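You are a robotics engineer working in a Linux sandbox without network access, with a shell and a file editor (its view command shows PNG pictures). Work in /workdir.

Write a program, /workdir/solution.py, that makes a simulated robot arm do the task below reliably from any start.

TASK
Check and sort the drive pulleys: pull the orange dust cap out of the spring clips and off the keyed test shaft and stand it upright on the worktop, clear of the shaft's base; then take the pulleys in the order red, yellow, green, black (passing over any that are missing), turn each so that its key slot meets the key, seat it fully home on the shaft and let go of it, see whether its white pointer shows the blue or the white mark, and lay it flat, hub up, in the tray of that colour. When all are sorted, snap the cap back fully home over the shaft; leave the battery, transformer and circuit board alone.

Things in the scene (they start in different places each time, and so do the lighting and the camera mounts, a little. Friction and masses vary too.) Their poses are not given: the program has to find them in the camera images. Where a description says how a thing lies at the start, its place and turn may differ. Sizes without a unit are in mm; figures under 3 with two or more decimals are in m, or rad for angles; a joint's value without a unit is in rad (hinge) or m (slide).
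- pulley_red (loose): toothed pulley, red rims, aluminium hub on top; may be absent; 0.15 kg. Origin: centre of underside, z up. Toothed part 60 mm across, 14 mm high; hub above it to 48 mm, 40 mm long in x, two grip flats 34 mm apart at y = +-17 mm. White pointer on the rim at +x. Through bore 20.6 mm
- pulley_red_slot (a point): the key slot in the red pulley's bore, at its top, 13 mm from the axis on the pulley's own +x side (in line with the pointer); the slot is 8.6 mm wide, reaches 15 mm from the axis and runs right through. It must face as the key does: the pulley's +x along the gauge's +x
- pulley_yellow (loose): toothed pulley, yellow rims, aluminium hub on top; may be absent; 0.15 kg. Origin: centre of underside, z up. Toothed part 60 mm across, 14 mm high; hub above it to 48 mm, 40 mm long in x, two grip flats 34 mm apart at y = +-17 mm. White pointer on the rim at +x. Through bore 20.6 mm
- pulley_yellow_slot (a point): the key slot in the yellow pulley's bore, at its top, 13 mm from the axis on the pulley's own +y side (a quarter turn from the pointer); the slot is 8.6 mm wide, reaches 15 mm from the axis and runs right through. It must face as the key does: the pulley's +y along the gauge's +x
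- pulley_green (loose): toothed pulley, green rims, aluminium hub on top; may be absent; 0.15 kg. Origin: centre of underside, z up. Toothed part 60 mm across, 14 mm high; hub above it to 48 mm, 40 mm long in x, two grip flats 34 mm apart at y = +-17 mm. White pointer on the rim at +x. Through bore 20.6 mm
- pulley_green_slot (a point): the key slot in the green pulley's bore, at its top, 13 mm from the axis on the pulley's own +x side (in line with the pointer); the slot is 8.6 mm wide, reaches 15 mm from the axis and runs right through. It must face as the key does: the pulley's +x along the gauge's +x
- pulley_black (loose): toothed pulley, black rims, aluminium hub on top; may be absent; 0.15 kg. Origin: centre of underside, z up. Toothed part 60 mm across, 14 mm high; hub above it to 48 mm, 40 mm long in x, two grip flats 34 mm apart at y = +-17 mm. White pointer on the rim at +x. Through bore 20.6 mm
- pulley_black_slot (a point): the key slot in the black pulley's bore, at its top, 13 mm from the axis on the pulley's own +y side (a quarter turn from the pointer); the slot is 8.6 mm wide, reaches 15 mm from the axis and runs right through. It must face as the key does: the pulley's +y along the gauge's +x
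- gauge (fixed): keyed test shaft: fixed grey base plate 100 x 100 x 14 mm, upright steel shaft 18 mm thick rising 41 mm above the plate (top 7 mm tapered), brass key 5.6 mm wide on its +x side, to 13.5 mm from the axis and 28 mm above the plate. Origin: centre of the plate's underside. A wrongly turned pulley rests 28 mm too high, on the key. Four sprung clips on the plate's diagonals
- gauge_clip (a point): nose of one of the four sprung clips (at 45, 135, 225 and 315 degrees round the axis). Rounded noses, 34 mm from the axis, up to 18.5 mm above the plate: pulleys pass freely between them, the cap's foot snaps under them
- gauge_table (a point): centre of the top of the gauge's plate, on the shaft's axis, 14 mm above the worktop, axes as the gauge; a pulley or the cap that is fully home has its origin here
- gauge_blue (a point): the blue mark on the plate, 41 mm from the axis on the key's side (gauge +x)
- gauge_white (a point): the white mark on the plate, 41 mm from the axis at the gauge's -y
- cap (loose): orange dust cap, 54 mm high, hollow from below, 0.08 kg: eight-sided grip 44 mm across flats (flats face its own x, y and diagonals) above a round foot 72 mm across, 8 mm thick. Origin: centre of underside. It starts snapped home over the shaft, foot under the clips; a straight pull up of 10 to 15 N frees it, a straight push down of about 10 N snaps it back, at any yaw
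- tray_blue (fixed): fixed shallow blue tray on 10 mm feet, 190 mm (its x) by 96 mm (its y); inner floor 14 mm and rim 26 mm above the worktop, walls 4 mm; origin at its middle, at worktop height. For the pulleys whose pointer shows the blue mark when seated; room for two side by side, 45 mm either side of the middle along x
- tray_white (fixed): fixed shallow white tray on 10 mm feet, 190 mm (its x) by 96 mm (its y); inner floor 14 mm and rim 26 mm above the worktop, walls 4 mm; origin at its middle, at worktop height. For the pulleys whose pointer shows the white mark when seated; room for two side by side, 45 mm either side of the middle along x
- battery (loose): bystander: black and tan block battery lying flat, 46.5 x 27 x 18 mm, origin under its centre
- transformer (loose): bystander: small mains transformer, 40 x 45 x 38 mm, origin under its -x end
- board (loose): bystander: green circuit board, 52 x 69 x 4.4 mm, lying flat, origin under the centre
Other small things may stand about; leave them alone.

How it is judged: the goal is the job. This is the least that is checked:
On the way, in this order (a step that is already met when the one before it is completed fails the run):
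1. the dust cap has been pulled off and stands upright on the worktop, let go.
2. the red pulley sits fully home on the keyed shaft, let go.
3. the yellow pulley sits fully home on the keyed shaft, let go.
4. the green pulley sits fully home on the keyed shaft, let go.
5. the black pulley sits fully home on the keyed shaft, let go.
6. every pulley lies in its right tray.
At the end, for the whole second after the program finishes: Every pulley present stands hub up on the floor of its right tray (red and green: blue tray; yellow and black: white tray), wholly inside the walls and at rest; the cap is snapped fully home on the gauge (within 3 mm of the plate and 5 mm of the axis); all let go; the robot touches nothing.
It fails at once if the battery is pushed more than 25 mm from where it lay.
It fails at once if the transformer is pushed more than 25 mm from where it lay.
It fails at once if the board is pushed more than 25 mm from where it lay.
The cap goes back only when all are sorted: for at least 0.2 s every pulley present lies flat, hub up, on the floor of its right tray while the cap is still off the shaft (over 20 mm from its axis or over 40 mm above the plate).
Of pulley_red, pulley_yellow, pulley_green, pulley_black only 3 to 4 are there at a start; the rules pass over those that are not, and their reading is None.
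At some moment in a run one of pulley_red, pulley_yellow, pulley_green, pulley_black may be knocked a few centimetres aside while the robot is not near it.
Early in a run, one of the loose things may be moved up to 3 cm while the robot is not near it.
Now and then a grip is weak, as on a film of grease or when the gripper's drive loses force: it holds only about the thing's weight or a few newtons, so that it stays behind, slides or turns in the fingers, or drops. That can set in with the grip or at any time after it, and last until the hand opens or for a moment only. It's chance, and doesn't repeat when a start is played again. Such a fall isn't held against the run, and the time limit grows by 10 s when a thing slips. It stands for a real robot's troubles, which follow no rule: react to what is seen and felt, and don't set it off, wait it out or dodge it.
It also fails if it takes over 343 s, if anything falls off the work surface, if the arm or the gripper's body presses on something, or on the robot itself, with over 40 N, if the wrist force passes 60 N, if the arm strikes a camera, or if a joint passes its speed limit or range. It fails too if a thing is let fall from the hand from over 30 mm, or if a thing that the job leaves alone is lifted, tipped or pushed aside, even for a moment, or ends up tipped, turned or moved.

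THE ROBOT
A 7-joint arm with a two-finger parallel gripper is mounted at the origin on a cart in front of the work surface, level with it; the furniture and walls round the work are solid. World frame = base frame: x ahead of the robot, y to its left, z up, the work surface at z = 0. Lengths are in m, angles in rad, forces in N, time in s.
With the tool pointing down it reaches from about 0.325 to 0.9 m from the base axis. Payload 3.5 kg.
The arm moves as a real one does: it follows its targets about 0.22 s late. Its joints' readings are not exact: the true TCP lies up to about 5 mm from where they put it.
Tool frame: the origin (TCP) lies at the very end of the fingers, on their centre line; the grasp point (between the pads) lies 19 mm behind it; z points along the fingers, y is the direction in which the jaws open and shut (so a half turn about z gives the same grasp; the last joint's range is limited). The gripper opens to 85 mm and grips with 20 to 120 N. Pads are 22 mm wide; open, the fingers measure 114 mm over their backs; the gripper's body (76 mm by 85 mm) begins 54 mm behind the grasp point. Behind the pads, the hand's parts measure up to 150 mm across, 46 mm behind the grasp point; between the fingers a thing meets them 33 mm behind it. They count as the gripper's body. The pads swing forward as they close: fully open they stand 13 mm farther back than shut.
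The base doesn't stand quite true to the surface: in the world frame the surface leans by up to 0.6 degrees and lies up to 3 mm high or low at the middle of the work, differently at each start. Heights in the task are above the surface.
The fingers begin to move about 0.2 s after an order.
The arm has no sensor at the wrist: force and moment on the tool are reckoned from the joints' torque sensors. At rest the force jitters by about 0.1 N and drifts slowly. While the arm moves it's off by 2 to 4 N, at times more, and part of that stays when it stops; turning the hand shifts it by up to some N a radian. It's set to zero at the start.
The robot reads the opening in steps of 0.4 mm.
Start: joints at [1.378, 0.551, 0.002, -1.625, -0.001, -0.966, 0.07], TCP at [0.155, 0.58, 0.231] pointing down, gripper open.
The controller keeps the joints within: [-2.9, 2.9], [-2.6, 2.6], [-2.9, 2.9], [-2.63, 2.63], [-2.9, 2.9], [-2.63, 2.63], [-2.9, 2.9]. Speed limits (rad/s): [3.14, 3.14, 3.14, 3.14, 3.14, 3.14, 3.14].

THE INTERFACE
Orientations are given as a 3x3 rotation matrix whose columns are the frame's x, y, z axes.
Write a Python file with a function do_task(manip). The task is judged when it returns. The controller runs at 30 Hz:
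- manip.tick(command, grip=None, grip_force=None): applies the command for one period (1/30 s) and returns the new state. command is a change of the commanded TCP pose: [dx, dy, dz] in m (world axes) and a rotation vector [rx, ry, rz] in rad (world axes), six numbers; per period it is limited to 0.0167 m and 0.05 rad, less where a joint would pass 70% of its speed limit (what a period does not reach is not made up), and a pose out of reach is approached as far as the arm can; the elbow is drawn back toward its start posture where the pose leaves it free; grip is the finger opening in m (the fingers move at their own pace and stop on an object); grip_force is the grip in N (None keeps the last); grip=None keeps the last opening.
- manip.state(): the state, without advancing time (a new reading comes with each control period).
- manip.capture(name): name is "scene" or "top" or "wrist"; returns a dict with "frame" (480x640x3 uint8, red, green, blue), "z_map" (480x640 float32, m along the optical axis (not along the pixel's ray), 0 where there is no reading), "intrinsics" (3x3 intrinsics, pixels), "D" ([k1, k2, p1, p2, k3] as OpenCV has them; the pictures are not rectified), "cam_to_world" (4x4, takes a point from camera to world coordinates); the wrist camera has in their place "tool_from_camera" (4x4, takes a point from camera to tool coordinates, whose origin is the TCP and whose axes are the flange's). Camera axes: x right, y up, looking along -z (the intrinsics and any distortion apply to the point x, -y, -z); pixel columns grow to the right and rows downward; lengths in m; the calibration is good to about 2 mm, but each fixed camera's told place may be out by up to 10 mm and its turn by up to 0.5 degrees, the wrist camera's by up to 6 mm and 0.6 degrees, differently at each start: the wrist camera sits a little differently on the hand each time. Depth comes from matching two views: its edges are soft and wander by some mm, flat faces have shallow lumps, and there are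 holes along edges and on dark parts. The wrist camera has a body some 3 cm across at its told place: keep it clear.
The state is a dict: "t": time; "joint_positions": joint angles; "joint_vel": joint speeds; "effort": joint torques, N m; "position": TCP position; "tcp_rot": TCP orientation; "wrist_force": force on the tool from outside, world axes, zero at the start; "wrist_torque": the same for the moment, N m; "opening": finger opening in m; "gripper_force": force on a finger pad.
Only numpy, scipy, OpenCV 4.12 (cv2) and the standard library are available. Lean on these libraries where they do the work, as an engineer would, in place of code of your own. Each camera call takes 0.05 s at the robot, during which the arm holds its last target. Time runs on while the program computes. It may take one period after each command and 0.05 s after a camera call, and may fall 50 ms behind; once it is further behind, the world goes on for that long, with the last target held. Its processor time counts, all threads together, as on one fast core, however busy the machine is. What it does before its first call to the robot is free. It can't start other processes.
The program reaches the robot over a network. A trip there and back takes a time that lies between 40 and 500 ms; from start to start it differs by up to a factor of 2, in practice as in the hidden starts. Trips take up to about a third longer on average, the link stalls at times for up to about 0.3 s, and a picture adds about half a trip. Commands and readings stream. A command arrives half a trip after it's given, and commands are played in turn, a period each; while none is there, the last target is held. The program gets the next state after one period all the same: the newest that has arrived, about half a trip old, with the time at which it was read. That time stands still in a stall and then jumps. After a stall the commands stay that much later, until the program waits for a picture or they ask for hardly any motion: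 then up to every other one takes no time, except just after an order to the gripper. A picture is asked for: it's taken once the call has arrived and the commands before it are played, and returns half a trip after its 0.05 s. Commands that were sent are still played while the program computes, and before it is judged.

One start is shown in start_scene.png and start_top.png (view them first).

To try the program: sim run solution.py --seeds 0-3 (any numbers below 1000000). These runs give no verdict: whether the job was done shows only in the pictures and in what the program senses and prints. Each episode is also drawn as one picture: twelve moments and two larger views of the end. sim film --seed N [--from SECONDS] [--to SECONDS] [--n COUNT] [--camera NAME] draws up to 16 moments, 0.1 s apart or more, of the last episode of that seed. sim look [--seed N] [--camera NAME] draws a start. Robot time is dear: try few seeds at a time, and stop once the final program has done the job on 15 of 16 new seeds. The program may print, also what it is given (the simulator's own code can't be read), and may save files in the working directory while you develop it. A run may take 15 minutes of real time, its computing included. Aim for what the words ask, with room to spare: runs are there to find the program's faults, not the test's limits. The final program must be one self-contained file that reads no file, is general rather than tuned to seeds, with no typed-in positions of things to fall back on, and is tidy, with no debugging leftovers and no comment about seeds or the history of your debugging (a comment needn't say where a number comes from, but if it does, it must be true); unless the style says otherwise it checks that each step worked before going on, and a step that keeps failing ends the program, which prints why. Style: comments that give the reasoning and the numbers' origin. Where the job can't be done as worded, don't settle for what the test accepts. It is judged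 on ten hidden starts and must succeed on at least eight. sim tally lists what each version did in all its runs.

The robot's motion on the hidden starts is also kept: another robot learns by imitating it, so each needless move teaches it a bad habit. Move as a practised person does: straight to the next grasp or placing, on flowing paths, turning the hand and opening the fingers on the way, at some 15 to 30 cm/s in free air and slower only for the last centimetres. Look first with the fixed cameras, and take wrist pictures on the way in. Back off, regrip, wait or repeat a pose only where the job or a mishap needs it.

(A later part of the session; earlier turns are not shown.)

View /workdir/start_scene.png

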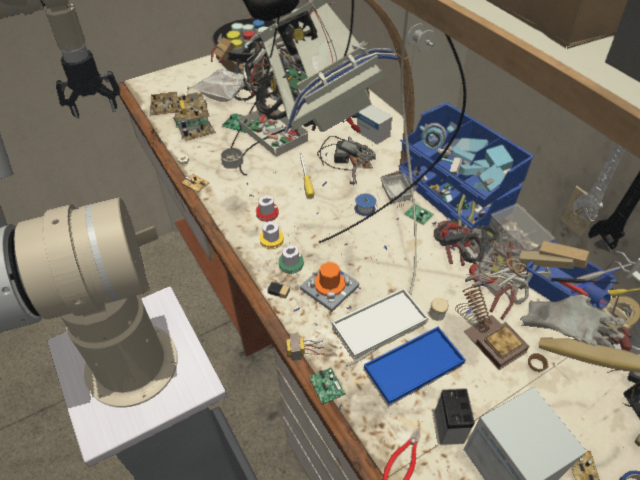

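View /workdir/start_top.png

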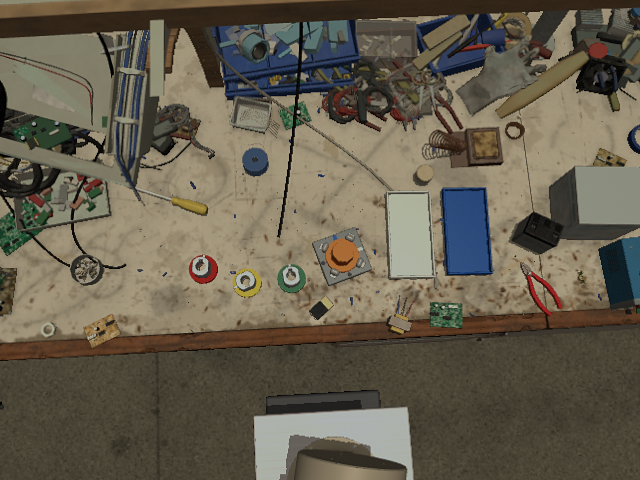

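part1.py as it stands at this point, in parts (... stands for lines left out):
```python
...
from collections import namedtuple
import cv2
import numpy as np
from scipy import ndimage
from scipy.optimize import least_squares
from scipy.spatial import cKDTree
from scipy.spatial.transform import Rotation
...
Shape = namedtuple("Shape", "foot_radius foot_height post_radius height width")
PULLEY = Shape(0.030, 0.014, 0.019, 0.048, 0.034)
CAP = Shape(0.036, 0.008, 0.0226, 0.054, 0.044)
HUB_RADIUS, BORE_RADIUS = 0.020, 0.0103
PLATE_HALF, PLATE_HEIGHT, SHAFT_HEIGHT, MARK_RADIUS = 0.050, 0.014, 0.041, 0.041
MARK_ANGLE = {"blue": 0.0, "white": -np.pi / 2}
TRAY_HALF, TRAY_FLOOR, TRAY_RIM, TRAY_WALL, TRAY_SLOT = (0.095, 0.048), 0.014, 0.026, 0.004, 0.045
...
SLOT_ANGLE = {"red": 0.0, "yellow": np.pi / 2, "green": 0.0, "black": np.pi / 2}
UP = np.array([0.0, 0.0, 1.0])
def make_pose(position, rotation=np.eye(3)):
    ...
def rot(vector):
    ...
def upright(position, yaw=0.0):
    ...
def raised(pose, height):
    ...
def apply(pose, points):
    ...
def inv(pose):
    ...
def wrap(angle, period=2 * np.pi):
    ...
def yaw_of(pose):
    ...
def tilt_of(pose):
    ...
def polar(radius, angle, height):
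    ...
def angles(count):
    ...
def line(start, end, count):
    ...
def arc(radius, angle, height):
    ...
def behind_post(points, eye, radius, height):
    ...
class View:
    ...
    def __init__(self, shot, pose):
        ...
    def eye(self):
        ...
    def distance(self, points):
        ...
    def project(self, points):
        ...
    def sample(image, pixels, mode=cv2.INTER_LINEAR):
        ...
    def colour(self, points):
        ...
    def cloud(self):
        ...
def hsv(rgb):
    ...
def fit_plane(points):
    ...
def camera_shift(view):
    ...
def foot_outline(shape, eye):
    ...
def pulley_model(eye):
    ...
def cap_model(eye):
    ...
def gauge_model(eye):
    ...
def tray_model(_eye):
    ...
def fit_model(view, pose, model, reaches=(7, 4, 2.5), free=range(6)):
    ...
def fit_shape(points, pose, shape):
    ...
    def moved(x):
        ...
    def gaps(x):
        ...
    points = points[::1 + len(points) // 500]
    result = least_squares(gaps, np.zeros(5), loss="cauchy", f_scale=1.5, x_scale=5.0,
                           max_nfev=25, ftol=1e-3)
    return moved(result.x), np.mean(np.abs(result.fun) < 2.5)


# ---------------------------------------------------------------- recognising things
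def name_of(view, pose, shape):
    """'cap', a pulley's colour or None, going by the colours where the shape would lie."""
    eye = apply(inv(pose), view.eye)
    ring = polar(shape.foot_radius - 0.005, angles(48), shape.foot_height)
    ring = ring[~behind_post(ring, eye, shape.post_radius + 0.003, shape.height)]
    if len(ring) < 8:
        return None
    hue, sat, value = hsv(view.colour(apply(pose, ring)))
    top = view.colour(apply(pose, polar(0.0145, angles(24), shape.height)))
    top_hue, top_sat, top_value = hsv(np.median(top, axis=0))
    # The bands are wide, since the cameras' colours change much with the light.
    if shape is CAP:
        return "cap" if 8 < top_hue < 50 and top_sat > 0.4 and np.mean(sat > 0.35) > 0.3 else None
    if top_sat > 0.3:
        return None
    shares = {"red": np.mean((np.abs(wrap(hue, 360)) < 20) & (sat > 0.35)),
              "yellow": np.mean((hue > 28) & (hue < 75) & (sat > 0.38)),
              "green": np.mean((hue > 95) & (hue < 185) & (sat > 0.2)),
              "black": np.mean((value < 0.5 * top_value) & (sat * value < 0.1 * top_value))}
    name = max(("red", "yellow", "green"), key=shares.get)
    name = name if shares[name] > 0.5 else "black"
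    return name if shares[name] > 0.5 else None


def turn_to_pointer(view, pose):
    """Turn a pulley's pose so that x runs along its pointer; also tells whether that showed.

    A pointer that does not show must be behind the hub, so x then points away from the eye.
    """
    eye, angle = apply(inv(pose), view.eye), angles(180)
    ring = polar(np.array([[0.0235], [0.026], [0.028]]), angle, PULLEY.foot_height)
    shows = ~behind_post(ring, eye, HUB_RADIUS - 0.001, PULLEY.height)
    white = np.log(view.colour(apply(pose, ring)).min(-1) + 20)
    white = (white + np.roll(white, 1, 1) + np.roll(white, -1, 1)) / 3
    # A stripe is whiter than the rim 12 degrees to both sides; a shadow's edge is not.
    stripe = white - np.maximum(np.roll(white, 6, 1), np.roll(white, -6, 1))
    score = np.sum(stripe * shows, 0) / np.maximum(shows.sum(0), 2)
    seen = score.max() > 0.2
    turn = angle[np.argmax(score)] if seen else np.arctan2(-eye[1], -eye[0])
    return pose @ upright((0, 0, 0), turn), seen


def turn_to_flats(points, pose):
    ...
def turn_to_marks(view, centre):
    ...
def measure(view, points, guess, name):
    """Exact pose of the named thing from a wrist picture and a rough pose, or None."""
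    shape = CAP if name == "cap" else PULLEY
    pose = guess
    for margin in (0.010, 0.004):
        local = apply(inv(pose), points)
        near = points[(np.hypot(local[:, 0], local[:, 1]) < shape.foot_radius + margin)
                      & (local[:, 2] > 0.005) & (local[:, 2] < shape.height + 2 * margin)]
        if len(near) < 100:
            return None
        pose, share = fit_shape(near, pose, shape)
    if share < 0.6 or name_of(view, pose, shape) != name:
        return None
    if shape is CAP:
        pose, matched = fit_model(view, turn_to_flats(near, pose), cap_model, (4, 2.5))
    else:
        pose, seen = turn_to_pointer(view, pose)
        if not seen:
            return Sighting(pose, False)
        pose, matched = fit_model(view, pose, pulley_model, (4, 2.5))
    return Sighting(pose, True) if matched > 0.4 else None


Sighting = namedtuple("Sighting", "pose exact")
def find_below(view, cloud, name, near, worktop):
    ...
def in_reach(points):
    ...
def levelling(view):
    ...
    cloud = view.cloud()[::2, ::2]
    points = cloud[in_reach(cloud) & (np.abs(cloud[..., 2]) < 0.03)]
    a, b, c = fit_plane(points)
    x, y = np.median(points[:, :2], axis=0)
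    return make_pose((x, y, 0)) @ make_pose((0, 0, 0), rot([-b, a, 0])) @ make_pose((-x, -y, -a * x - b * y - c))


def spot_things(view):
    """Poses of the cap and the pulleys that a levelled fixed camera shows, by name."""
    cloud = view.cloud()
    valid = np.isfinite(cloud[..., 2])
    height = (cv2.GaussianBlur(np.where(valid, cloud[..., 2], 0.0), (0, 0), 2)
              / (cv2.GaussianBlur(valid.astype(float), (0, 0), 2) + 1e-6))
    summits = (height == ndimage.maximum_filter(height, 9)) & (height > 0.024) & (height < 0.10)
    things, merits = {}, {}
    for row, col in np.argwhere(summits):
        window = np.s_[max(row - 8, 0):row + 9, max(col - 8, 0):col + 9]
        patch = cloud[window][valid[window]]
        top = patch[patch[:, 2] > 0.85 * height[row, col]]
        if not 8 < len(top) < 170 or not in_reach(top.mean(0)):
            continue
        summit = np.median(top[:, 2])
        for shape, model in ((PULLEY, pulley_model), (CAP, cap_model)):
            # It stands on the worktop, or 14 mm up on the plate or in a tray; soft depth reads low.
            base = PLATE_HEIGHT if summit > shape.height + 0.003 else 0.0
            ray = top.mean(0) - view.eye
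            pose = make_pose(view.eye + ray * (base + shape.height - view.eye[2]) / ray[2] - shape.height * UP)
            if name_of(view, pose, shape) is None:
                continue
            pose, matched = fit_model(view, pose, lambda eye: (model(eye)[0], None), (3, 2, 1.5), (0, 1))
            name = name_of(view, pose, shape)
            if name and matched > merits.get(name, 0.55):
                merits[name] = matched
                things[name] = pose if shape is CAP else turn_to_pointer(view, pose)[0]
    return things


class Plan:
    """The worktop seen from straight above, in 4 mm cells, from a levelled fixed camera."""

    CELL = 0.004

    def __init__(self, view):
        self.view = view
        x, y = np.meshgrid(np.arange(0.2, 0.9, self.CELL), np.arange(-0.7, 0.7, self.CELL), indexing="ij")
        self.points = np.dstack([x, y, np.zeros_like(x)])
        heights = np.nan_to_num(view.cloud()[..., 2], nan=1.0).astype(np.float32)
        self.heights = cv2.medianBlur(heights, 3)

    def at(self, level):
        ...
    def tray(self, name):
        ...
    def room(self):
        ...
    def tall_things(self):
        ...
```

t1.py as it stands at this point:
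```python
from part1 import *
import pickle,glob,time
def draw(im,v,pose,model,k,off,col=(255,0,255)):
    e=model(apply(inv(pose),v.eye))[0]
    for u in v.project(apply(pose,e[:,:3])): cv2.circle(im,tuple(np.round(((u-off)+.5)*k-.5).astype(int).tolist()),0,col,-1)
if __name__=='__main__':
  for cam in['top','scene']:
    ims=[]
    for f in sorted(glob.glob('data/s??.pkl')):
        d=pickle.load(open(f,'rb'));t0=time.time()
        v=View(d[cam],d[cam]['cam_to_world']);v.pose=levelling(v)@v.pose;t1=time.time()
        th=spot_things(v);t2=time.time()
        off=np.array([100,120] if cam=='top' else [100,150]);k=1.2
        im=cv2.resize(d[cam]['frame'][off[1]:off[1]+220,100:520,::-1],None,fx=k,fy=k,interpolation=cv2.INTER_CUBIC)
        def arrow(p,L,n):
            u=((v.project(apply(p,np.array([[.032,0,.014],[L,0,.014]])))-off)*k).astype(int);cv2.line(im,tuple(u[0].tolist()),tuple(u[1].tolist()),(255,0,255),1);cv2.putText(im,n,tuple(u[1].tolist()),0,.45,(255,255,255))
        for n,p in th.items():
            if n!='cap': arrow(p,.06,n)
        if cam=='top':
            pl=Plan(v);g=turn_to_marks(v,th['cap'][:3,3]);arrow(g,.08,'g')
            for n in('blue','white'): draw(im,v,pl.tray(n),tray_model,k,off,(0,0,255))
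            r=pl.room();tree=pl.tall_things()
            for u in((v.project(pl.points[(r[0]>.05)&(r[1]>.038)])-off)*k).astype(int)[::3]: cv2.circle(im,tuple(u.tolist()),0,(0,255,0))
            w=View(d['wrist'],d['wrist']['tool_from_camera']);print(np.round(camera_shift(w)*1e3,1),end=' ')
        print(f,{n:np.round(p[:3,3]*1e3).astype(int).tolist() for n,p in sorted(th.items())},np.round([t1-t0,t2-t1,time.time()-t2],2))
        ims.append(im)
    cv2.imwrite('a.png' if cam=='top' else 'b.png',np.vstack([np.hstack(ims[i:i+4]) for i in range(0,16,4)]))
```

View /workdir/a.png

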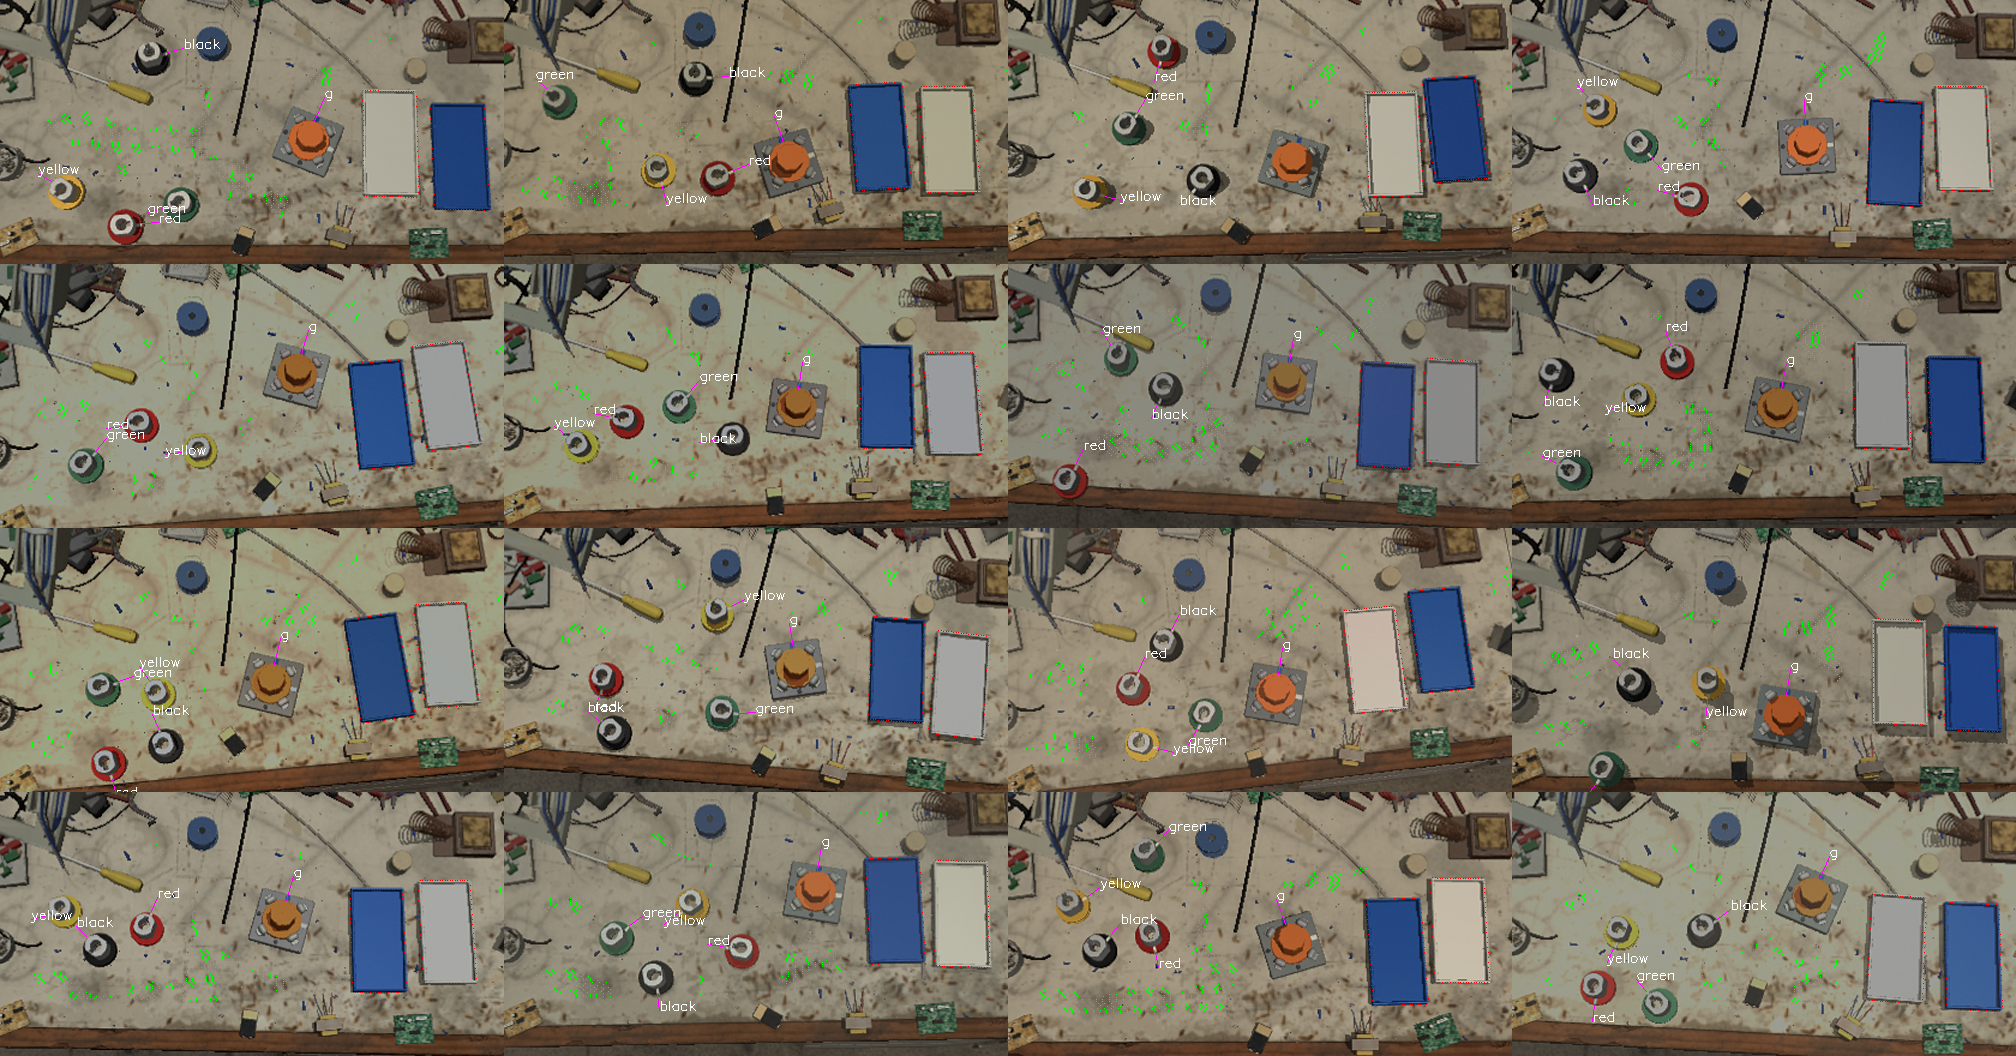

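```bash
cd /workdir; python3 - <<'E'
s=open('part1.py').read()
a=s.index('def spot_things');b=s.index('class Plan:')
s=s[:a]+'''def spot_things(view):
    """Poses of the cap and the pulleys that a levelled fixed camera shows, by name."""
    cloud = view.cloud()
    valid = np.isfinite(cloud[..., 2])
    height = (cv2.GaussianBlur(np.where(valid, cloud[..., 2], 0.0), (0, 0), 1.5)
              / (cv2.GaussianBlur(valid.astype(float), (0, 0), 1.5) + 1e-6))
    summits = (height == ndimage.maximum_filter(height, 11)) & (height > 0.024) & (height < 0.10)
    around = np.stack(np.meshgrid(*[np.arange(-0.015, 0.0151, 0.003)] * 2, 0.0), -1).reshape(-1, 1, 3)
    things, merits = {}, {}
    for row, col in np.argwhere(summits):
        window = np.s_[max(row - 10, 0):row + 11, max(col - 10, 0):col + 11]
        top = cloud[window][valid[window] & (height[window] > 0.75 * height[row, col])]
        if not 8 < len(top) < 170 or not in_reach(top.mean(0)):
            continue
        # It stands on the worktop, or 14 mm up on the plate or in a tray.
        for shape, model in ((PULLEY, pulley_model), (CAP, cap_model)):
            for base in (0.0, PLATE_HEIGHT):
                if not -0.018 < height[row, col] - base - shape.height < 0.007:     # soft depth reads low
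                    continue
                ray = top.mean(0) - view.eye
                centre = view.eye + ray * (base + shape.height - view.eye[2]) / ray[2] - shape.height * UP
                likeness = colour_shares(view, centre + around, np.eye(3), shape)
                name = max(likeness, key=lambda key: likeness[key].max())
                best = likeness[name] > likeness[name].max() - 0.05
                if likeness[name].max() < 0.55:
                    continue
                pose, matched = fit_model(view, make_pose(centre + around[best, 0].mean(0)), model,
                                          (2.5, 1.5), (0, 1))
                merit = matched + likeness[name].max()
                DBG.append((name, round(likeness[name].max(), 2), round(matched, 2), base, np.round(pose[:2, 3], 2).tolist(), round(height[row, col],3),len(top)))
                if merit > merits.get(name, 1.3):
                    merits[name] = merit
                    things[name] = pose if shape is CAP else turn_to_pointer(view, pose)[0]
    return things
DBG=[]


'''+s[b:]
a=s.index('def name_of');b=s.index('def turn_to_pointer')
s=s[:a]+'''def colour_shares(view, origins, rotation, shape):
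    """By name, how well the colours fit (0 to 1) a thing of this shape at each origin (n, 1, 3)."""
    eye = (view.eye - origins.mean((0, 1))) @ rotation

    def ring(radius, height):
        points = polar(radius, angles(36), height)
        if height < shape.height:
            points = points[~behind_post(points, eye, shape.post_radius + 0.003, shape.height)]
        return hsv(view.colour(origins + points @ rotation.T))

    foot = ring(shape.foot_radius - 0.005, shape.foot_height)
    top = ring(shape.post_radius - 0.0045, shape.height)
    beside = ring(shape.foot_radius + 0.009, shape.foot_height / 2)
    bright = np.median(top[2], axis=-1, keepdims=True)
    # The bands are wide, since the cameras' colours change much with the light.
    tests = {"cap": lambda h, s, v: (h > 8) & (h < 50) & (s > 0.45)} if shape is CAP else {
        "red": lambda h, s, v: (np.abs(wrap(h, 360)) < 18) & (s > 0.35),
        "yellow": lambda h, s, v: (h > 28) & (h < 75) & (s > 0.38),
        "green": lambda h, s, v: (h > 95) & (h < 185) & (s > 0.2),
        "black": lambda h, s, v: (v < 0.5 * bright) & (s * v < 0.08 * bright)}
    shares = {}
    for name, fits in tests.items():
        top_fits = fits(*top) if shape is CAP else top[1] < 0.25
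        shares[name] = fits(*foot).mean(-1) * top_fits.mean(-1) * (1 - 0.5 * fits(*beside).mean(-1))
    return shares


'''+s[b:]
s=s.replace('''    if share < 0.6 or name_of(view, pose, shape) != name:
        return None
''','''    likeness = colour_shares(view, pose[None, None, :3, 3], pose[:3, :3], shape)
    if share < 0.6 or likeness[name] < 0.3 or name != max(likeness, key=likeness.get):
        return None
''')
open('part1.py','w').write(s)
s=open('t1.py').read()
s=s.replace("        print(f,{n:","        print(f[5:8],np.round([t1-t0,t2-t1,time.time()-t2],2),sorted(th));print('     ',*['%s %.2f %.2f %.3f %s %.3f %d|'%x for x in DBG]);DBG.clear()\n        0 and print(f,{n:")
open('t1.py','w').write(s)
E
OMP_NUM_THREADS=1 python3 t1.py
```

```text
[ 3.4 -2.4  3.2] s00 [0.02 0.06 0.16] ['black', 'cap', 'green', 'red', 'yellow']
      green 0.77 0.71 0.014 [0.8, 0.04] 0.057 11| black 1.00 0.86 0.000 [0.67, 0.24] 0.035 65| cap 1.00 0.84 0.014 [0.51, -0.04] 0.066 72| yellow 1.00 0.76 0.000 [0.42, 0.38] 0.035 71| green 1.00 0.86 0.000 [0.4, 0.18] 0.033 64| red 1.00 0.71 0.000 [0.36, 0.28] 0.035 60|
[2.6 3.7 1.8] s01 [0.01 0.06 0.13] ['black', 'cap', 'green', 'red', 'yellow']
      green 0.58 0.76 0.000 [0.8, 0.06] 0.042 27| black 0.96 0.89 0.000 [0.59, 0.15] 0.035 69| green 1.00 0.84 0.000 [0.55, 0.4] 0.035 69| cap 1.00 0.76 0.014 [0.44, -0.01] 0.068 81| yellow 0.96 0.97 0.000 [0.43, 0.22] 0.036 63| red 0.96 0.90 0.000 [0.41, 0.11] 0.034 61|
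[ 4.9 -1.  -1.2] s02 [0.01 0.06 0.11] ['black', 'cap', 'green', 'red', 'yellow']
      green 0.69 0.59 0.014 [0.8, 0.04] 0.060 13| red 0.96 0.91 0.000 [0.67, 0.22] 0.034 57| green 1.00 0.89 0.000 [0.53, 0.29] 0.035 66| cap 1.00 0.78 0.014 [0.46, -0.01] 0.067 68| black 0.96 0.88 0.000 [0.43, 0.15] 0.035 59| yellow 1.00 0.74 0.000 [0.42, 0.35] 0.037 64| yellow 0.96 0.75 0.000 [0.42, 0.35] 0.037 63|
[-0.2 -0.5  3.4] s03 [0.01 0.05 0.12] ['black', 'cap', 'green', 'red', 'yellow']
      green 0.65 0.63 0.014 [0.79, 0.03] 0.069 13| yellow 1.00 0.99 0.000 [0.55, 0.34] 0.037 59| green 0.96 0.84 0.000 [0.48, 0.27] 0.038 28| cap 1.00 0.83 0.014 [0.49, -0.03] 0.069 70| black 0.96 0.91 0.000 [0.43, 0.37] 0.039 67| red 1.00 0.86 0.000 [0.39, 0.17] 0.034 58|
[-0.9 -0.5 -3.8] s04 [0.01 0.06 0.11] ['cap', 'green', 'red', 'yellow']
      cap 1.00 0.81 0.014 [0.56, -0.05] 0.066 71| red 1.00 0.86 0.000 [0.49, 0.23] 0.036 74| yellow 0.96 0.90 0.000 [0.44, 0.13] 0.034 62| yellow 0.96 0.89 0.000 [0.44, 0.13] 0.035 57| green 0.96 0.85 0.000 [0.43, 0.34] 0.035 67|
[-3.6 -1.7 -2.8] s05 [0.01 0.06 0.12] ['black', 'cap', 'green', 'red', 'yellow']
      green 0.68 0.75 0.014 [0.79, 0.04] 0.056 13| cap 1.00 0.92 0.014 [0.5, -0.03] 0.067 73| green 1.00 0.93 0.000 [0.51, 0.18] 0.035 60| red 1.00 0.85 0.000 [0.48, 0.28] 0.036 57| black 0.96 0.85 0.000 [0.45, 0.09] 0.036 52| yellow 1.00 0.91 0.000 [0.44, 0.36] 0.040 56|
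[ 0.4 -2.2  5. ] s06 [0.01 0.06 0.12] ['black', 'cap', 'green', 'red']
      green 0.72 0.66 0.014 [0.79, 0.04] 0.064 18| green 1.00 0.88 0.000 [0.56, 0.29] 0.036 64| cap 1.00 0.95 0.014 [0.53, -0.01] 0.065 73| black 0.96 0.94 0.000 [0.51, 0.21] 0.033 60| red 0.96 0.89 0.000 [0.33, 0.36] 0.039 72| red 0.96 0.86 0.000 [0.33, 0.36] 0.037 76|
[0.6 1.4 2. ] s07 [0.01 0.06 0.12] ['black', 'cap', 'green', 'red', 'yellow']
      green 0.65 0.67 0.014 [0.8, 0.04] 0.062 13| red 0.56 0.61 0.000 [0.8, -0.12] 0.054 78| red 1.00 0.94 0.000 [0.57, 0.18] 0.036 57| black 0.96 0.95 0.000 [0.55, 0.39] 0.034 67| yellow 0.96 0.88 0.000 [0.5, 0.24] 0.035 52| cap 1.00 0.84 0.014 [0.49, -0.0] 0.068 87| green 1.00 0.74 0.000 [0.38, 0.35] 0.037 65|
[1.4 1.7 3. ] s08 [0.   0.06 0.11] ['black', 'cap', 'green', 'red', 'yellow']
      green 0.66 0.78 0.014 [0.79, 0.04] 0.067 23| cap 1.00 0.84 0.014 [0.48, 0.0] 0.066 74| green 0.96 0.91 0.000 [0.5, 0.3] 0.040 60| yellow 1.00 0.92 0.000 [0.48, 0.2] 0.033 63| black 1.00 0.91 0.000 [0.38, 0.2] 0.037 60| red 0.96 0.92 0.000 [0.36, 0.3] 0.033 66|
[ 0.  -2.8  2.8] s09 [0.01 0.05 0.13] ['black', 'cap', 'green', 'red', 'yellow']
      green 0.65 0.71 0.014 [0.81, 0.04] 0.060 20| yellow 1.00 0.78 0.000 [0.6, 0.14] 0.034 55| cap 1.00 0.87 0.014 [0.52, -0.01] 0.068 76| red 0.96 0.94 0.000 [0.47, 0.33] 0.037 76| green 0.96 0.77 0.000 [0.42, 0.12] 0.033 65| black 1.00 0.78 0.000 [0.38, 0.31] 0.037 64|
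[ 3.9  3.4 -1.8] s10 [0.01 0.06 0.11] ['black', 'cap', 'green', 'red', 'yellow']
      green 0.61 0.68 0.000 [0.8, 0.05] 0.042 13| black 1.00 0.97 0.000 [0.56, 0.19] 0.036 62| cap 1.00 0.77 0.014 [0.45, 0.0] 0.067 78| red 1.00 0.93 0.000 [0.49, 0.26] 0.036 66| green 0.96 0.91 0.000 [0.43, 0.13] 0.035 59| yellow 0.96 0.82 0.000 [0.39, 0.25] 0.033 62|
[ 5.1 -1.7 -1.4] s11 [0.01 0.05 0.13] ['black', 'cap', 'green', 'yellow']
      yellow 1.00 0.92 0.000 [0.48, 0.15] 0.036 61| black 1.00 0.81 0.000 [0.48, 0.28] 0.037 66| cap 1.00 0.74 0.014 [0.43, 0.01] 0.067 68| green 0.96 0.86 0.000 [0.33, 0.32] 0.035 67|
[-2.  -0.   4.2] s12 [0.01 0.04 0.12] ['black', 'cap', 'red', 'yellow']
      yellow 1.00 0.90 0.000 [0.54, 0.39] 0.038 63| cap 1.00 0.85 0.014 [0.53, -0.01] 0.067 73| red 1.00 0.96 0.000 [0.51, 0.23] 0.036 70| black 1.00 0.83 0.000 [0.47, 0.32] 0.037 69|
[ 0.1 -3.4  3.8] s13 [0.   0.05 0.12] ['black', 'cap', 'green', 'red', 'yellow']
      green 0.76 0.66 0.014 [0.8, 0.05] 0.065 25| cap 1.00 0.84 0.014 [0.56, -0.05] 0.065 90| yellow 0.96 0.89 0.000 [0.54, 0.17] 0.031 68| green 0.96 0.85 0.000 [0.49, 0.31] 0.034 60| red 1.00 0.91 0.000 [0.46, 0.08] 0.031 70| black 0.96 0.92 0.000 [0.41, 0.23] 0.033 54|
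[ 3.  -1.8  1.4] s14 [0.01 0.06 0.12] ['black', 'cap', 'green', 'red', 'yellow']
      green 0.71 0.67 0.014 [0.79, 0.05] 0.063 14| green 1.00 0.90 0.000 [0.66, 0.26] 0.036 71| yellow 0.96 0.86 0.000 [0.56, 0.39] 0.036 57| red 0.96 0.98 0.000 [0.51, 0.25] 0.036 64| cap 1.00 0.87 0.014 [0.5, 0.0] 0.069 69| black 0.96 0.92 0.000 [0.48, 0.34] 0.038 74|
[-0.7  5.2  4. ] s15 [0.01 0.05 0.12] ['black', 'cap', 'green', 'red', 'yellow']
      cap 1.00 0.80 0.014 [0.57, -0.03] 0.068 77| yellow 0.96 0.96 0.000 [0.49, 0.31] 0.036 61| black 1.00 0.90 0.000 [0.5, 0.16] 0.037 61| red 0.96 0.97 0.000 [0.39, 0.34] 0.035 72| green 1.00 0.90 0.000 [0.36, 0.23] 0.034 59|
s00 [0.01 0.05 0.  ] ['black', 'cap', 'green', 'red', 'yellow']
      black 0.96 0.89 0.000 [0.66, 0.24] 0.040 28| yellow 1.00 0.73 0.000 [0.42, 0.38] 0.039 27| red 0.96 0.82 0.000 [0.36, 0.28] 0.041 29| green 1.00 0.75 0.000 [0.39, 0.18] 0.042 24| cap 0.88 0.87 0.014 [0.51, -0.04] 0.070 60|
s01 [0.   0.06 0.  ] ['black', 'cap', 'green', 'red', 'yellow']
      black 0.70 0.53 0.000 [0.8, 0.36] 0.049 69| black 0.66 0.62 0.014 [0.79, 0.35] 0.049 69| green 1.00 0.78 0.000 [0.57, 0.39] 0.038 20| black 0.91 0.91 0.000 [0.6, 0.14] 0.040 33| yellow 1.00 0.83 0.000 [0.44, 0.21] 0.041 28| red 0.96 0.85 0.000 [0.42, 0.11] 0.042 27| cap 1.00 0.97 0.014 [0.45, -0.02] 0.069 54|
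s02 [0.   0.06 0.  ] ['black', 'cap', 'green', 'red', 'yellow']
      red 0.96 0.88 0.000 [0.66, 0.23] 0.040 21| yellow 0.96 0.72 0.000 [0.4, 0.36] 0.037 23| green 0.88 0.83 0.000 [0.52, 0.29] 0.039 21| black 0.96 0.58 0.000 [0.42, 0.15] 0.039 30| cap 0.96 0.94 0.014 [0.45, -0.0] 0.067 49|
s03 [0.01 0.06 0.  ] ['black', 'cap', 'green', 'red', 'yellow']
      black 0.57 0.55 0.000 [0.79, 0.35] 0.045 64| yellow 0.80 0.60 0.000 [0.54, 0.34] 0.038 28| black 0.91 0.79 0.000 [0.42, 0.38] 0.042 23| green 0.96 0.88 0.000 [0.48, 0.27] 0.042 31| red 1.00 0.84 0.000 [0.39, 0.18] 0.042 26| cap 0.92 0.92 0.014 [0.49, -0.02] 0.066 47|
s04 [0.   0.05 0.  ] ['cap', 'green', 'red', 'yellow']
      green 0.87 0.83 0.000 [0.42, 0.34] 0.042 26| red 1.00 0.87 0.000 [0.49, 0.24] 0.041 25| yellow 1.00 0.88 0.000 [0.44, 0.13] 0.042 34| cap 0.88 0.88 0.014 [0.56, -0.05] 0.068 54|
s05 [0.   0.06 0.  ] ['black', 'cap', 'green', 'red', 'yellow']
      yellow 1.00 0.81 0.000 [0.44, 0.36] 0.039 21| red 1.00 0.82 0.000 [0.48, 0.28] 0.041 28| green 0.91 0.92 0.000 [0.51, 0.18] 0.041 28| black 1.00 0.88 0.000 [0.45, 0.09] 0.042 36| cap 0.88 0.91 0.014 [0.5, -0.03] 0.067 51|
s06 [0.   0.05 0.  ] ['black', 'cap', 'green', 'red']
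      green 0.92 0.89 0.000 [0.56, 0.3] 0.041 26| red 0.93 0.92 0.000 [0.33, 0.37] 0.040 26| black 0.92 0.87 0.000 [0.51, 0.22] 0.039 35| cap 0.88 0.87 0.014 [0.53, -0.0] 0.067 49|
s07 [0.   0.05 0.  ] ['black', 'cap', 'green', 'red', 'yellow']
      black 0.90 0.86 0.000 [0.54, 0.39] 0.041 25| green 1.00 0.79 0.000 [0.37, 0.35] 0.039 20| yellow 1.00 0.92 0.000 [0.5, 0.24] 0.038 24| red 1.00 0.96 0.000 [0.56, 0.18] 0.039 24| cap 0.91 0.88 0.014 [0.48, -0.0] 0.065 43|
s08 [0.   0.06 0.  ] ['black', 'cap', 'red', 'yellow']
      black 0.66 0.59 0.000 [0.81, 0.35] 0.047 63| black 0.66 0.54 0.014 [0.8, 0.33] 0.047 63| red 0.94 0.91 0.000 [0.37, 0.3] 0.040 23| yellow 1.00 0.85 0.000 [0.49, 0.2] 0.044 31| black 1.00 0.92 0.000 [0.39, 0.2] 0.040 34| cap 0.92 0.85 0.014 [0.49, 0.0] 0.068 48|
s09 [0.   0.06 0.  ] ['black', 'cap', 'green', 'red', 'yellow']
      black 0.66 0.58 0.000 [0.79, 0.36] 0.047 63| black 0.66 0.60 0.014 [0.78, 0.34] 0.047 63| red 0.94 0.89 0.000 [0.45, 0.33] 0.040 25| black 1.00 0.86 0.000 [0.36, 0.31] 0.037 22| yellow 0.96 0.84 0.000 [0.59, 0.14] 0.040 31| green 0.96 0.78 0.000 [0.41, 0.12] 0.042 32| cap 0.88 0.91 0.014 [0.5, -0.01] 0.068 51|
s10 [0.   0.05 0.  ] ['black', 'cap', 'green', 'red', 'yellow']
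      red 0.92 0.89 0.000 [0.5, 0.26] 0.041 27| black 0.87 0.93 0.000 [0.57, 0.19] 0.039 27| yellow 0.96 0.88 0.000 [0.39, 0.25] 0.043 28| green 0.88 0.88 0.000 [0.43, 0.14] 0.044 28| green 0.88 0.87 0.014 [0.43, 0.12] 0.044 28| cap 0.94 0.91 0.014 [0.46, 0.01] 0.068 56|
s11 [0.   0.07 0.  ] ['black', 'cap', 'green', 'yellow']
      black 0.61 0.62 0.000 [0.79, 0.35] 0.048 65| black 1.00 0.78 0.000 [0.48, 0.28] 0.039 20| green 0.92 0.88 0.000 [0.33, 0.32] 0.042 26| yellow 0.96 0.84 0.000 [0.48, 0.15] 0.040 32| cap 0.92 0.86 0.014 [0.43, 0.01] 0.067 53|
s12 [0.   0.06 0.  ] ['black', 'cap', 'red', 'yellow']
      yellow 0.76 0.61 0.000 [0.54, 0.37] 0.041 30| black 1.00 0.83 0.000 [0.47, 0.31] 0.039 31| red 0.92 0.95 0.000 [0.51, 0.23] 0.038 28| cap 0.92 0.88 0.014 [0.53, -0.02] 0.068 59|
s13 [0.   0.06 0.  ] ['black', 'cap', 'green', 'red', 'yellow']
      green 0.91 0.93 0.000 [0.48, 0.3] 0.040 28| yellow 1.00 0.91 0.000 [0.54, 0.17] 0.041 36| black 0.91 0.82 0.000 [0.41, 0.23] 0.042 30| red 1.00 0.79 0.000 [0.45, 0.08] 0.044 33| cap 0.92 0.91 0.014 [0.55, -0.05] 0.068 53|
s14 [0.   0.05 0.  ] ['cap', 'green', 'red']
      green 0.83 0.94 0.000 [0.66, 0.26] 0.041 24| red 0.92 0.94 0.000 [0.51, 0.25] 0.043 27| cap 0.92 1.00 0.014 [0.49, 0.0] 0.068 54|
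s15 [0.   0.05 0.  ] ['black', 'cap', 'green', 'red', 'yellow']
      yellow 0.94 0.90 0.000 [0.49, 0.3] 0.042 24| red 0.92 0.77 0.000 [0.39, 0.33] 0.040 25| black 0.91 0.85 0.000 [0.5, 0.16] 0.041 27| green 1.00 0.85 0.000 [0.36, 0.22] 0.042 30| cap 0.88 0.91 0.014 [0.57, -0.04] 0.066 49|
```

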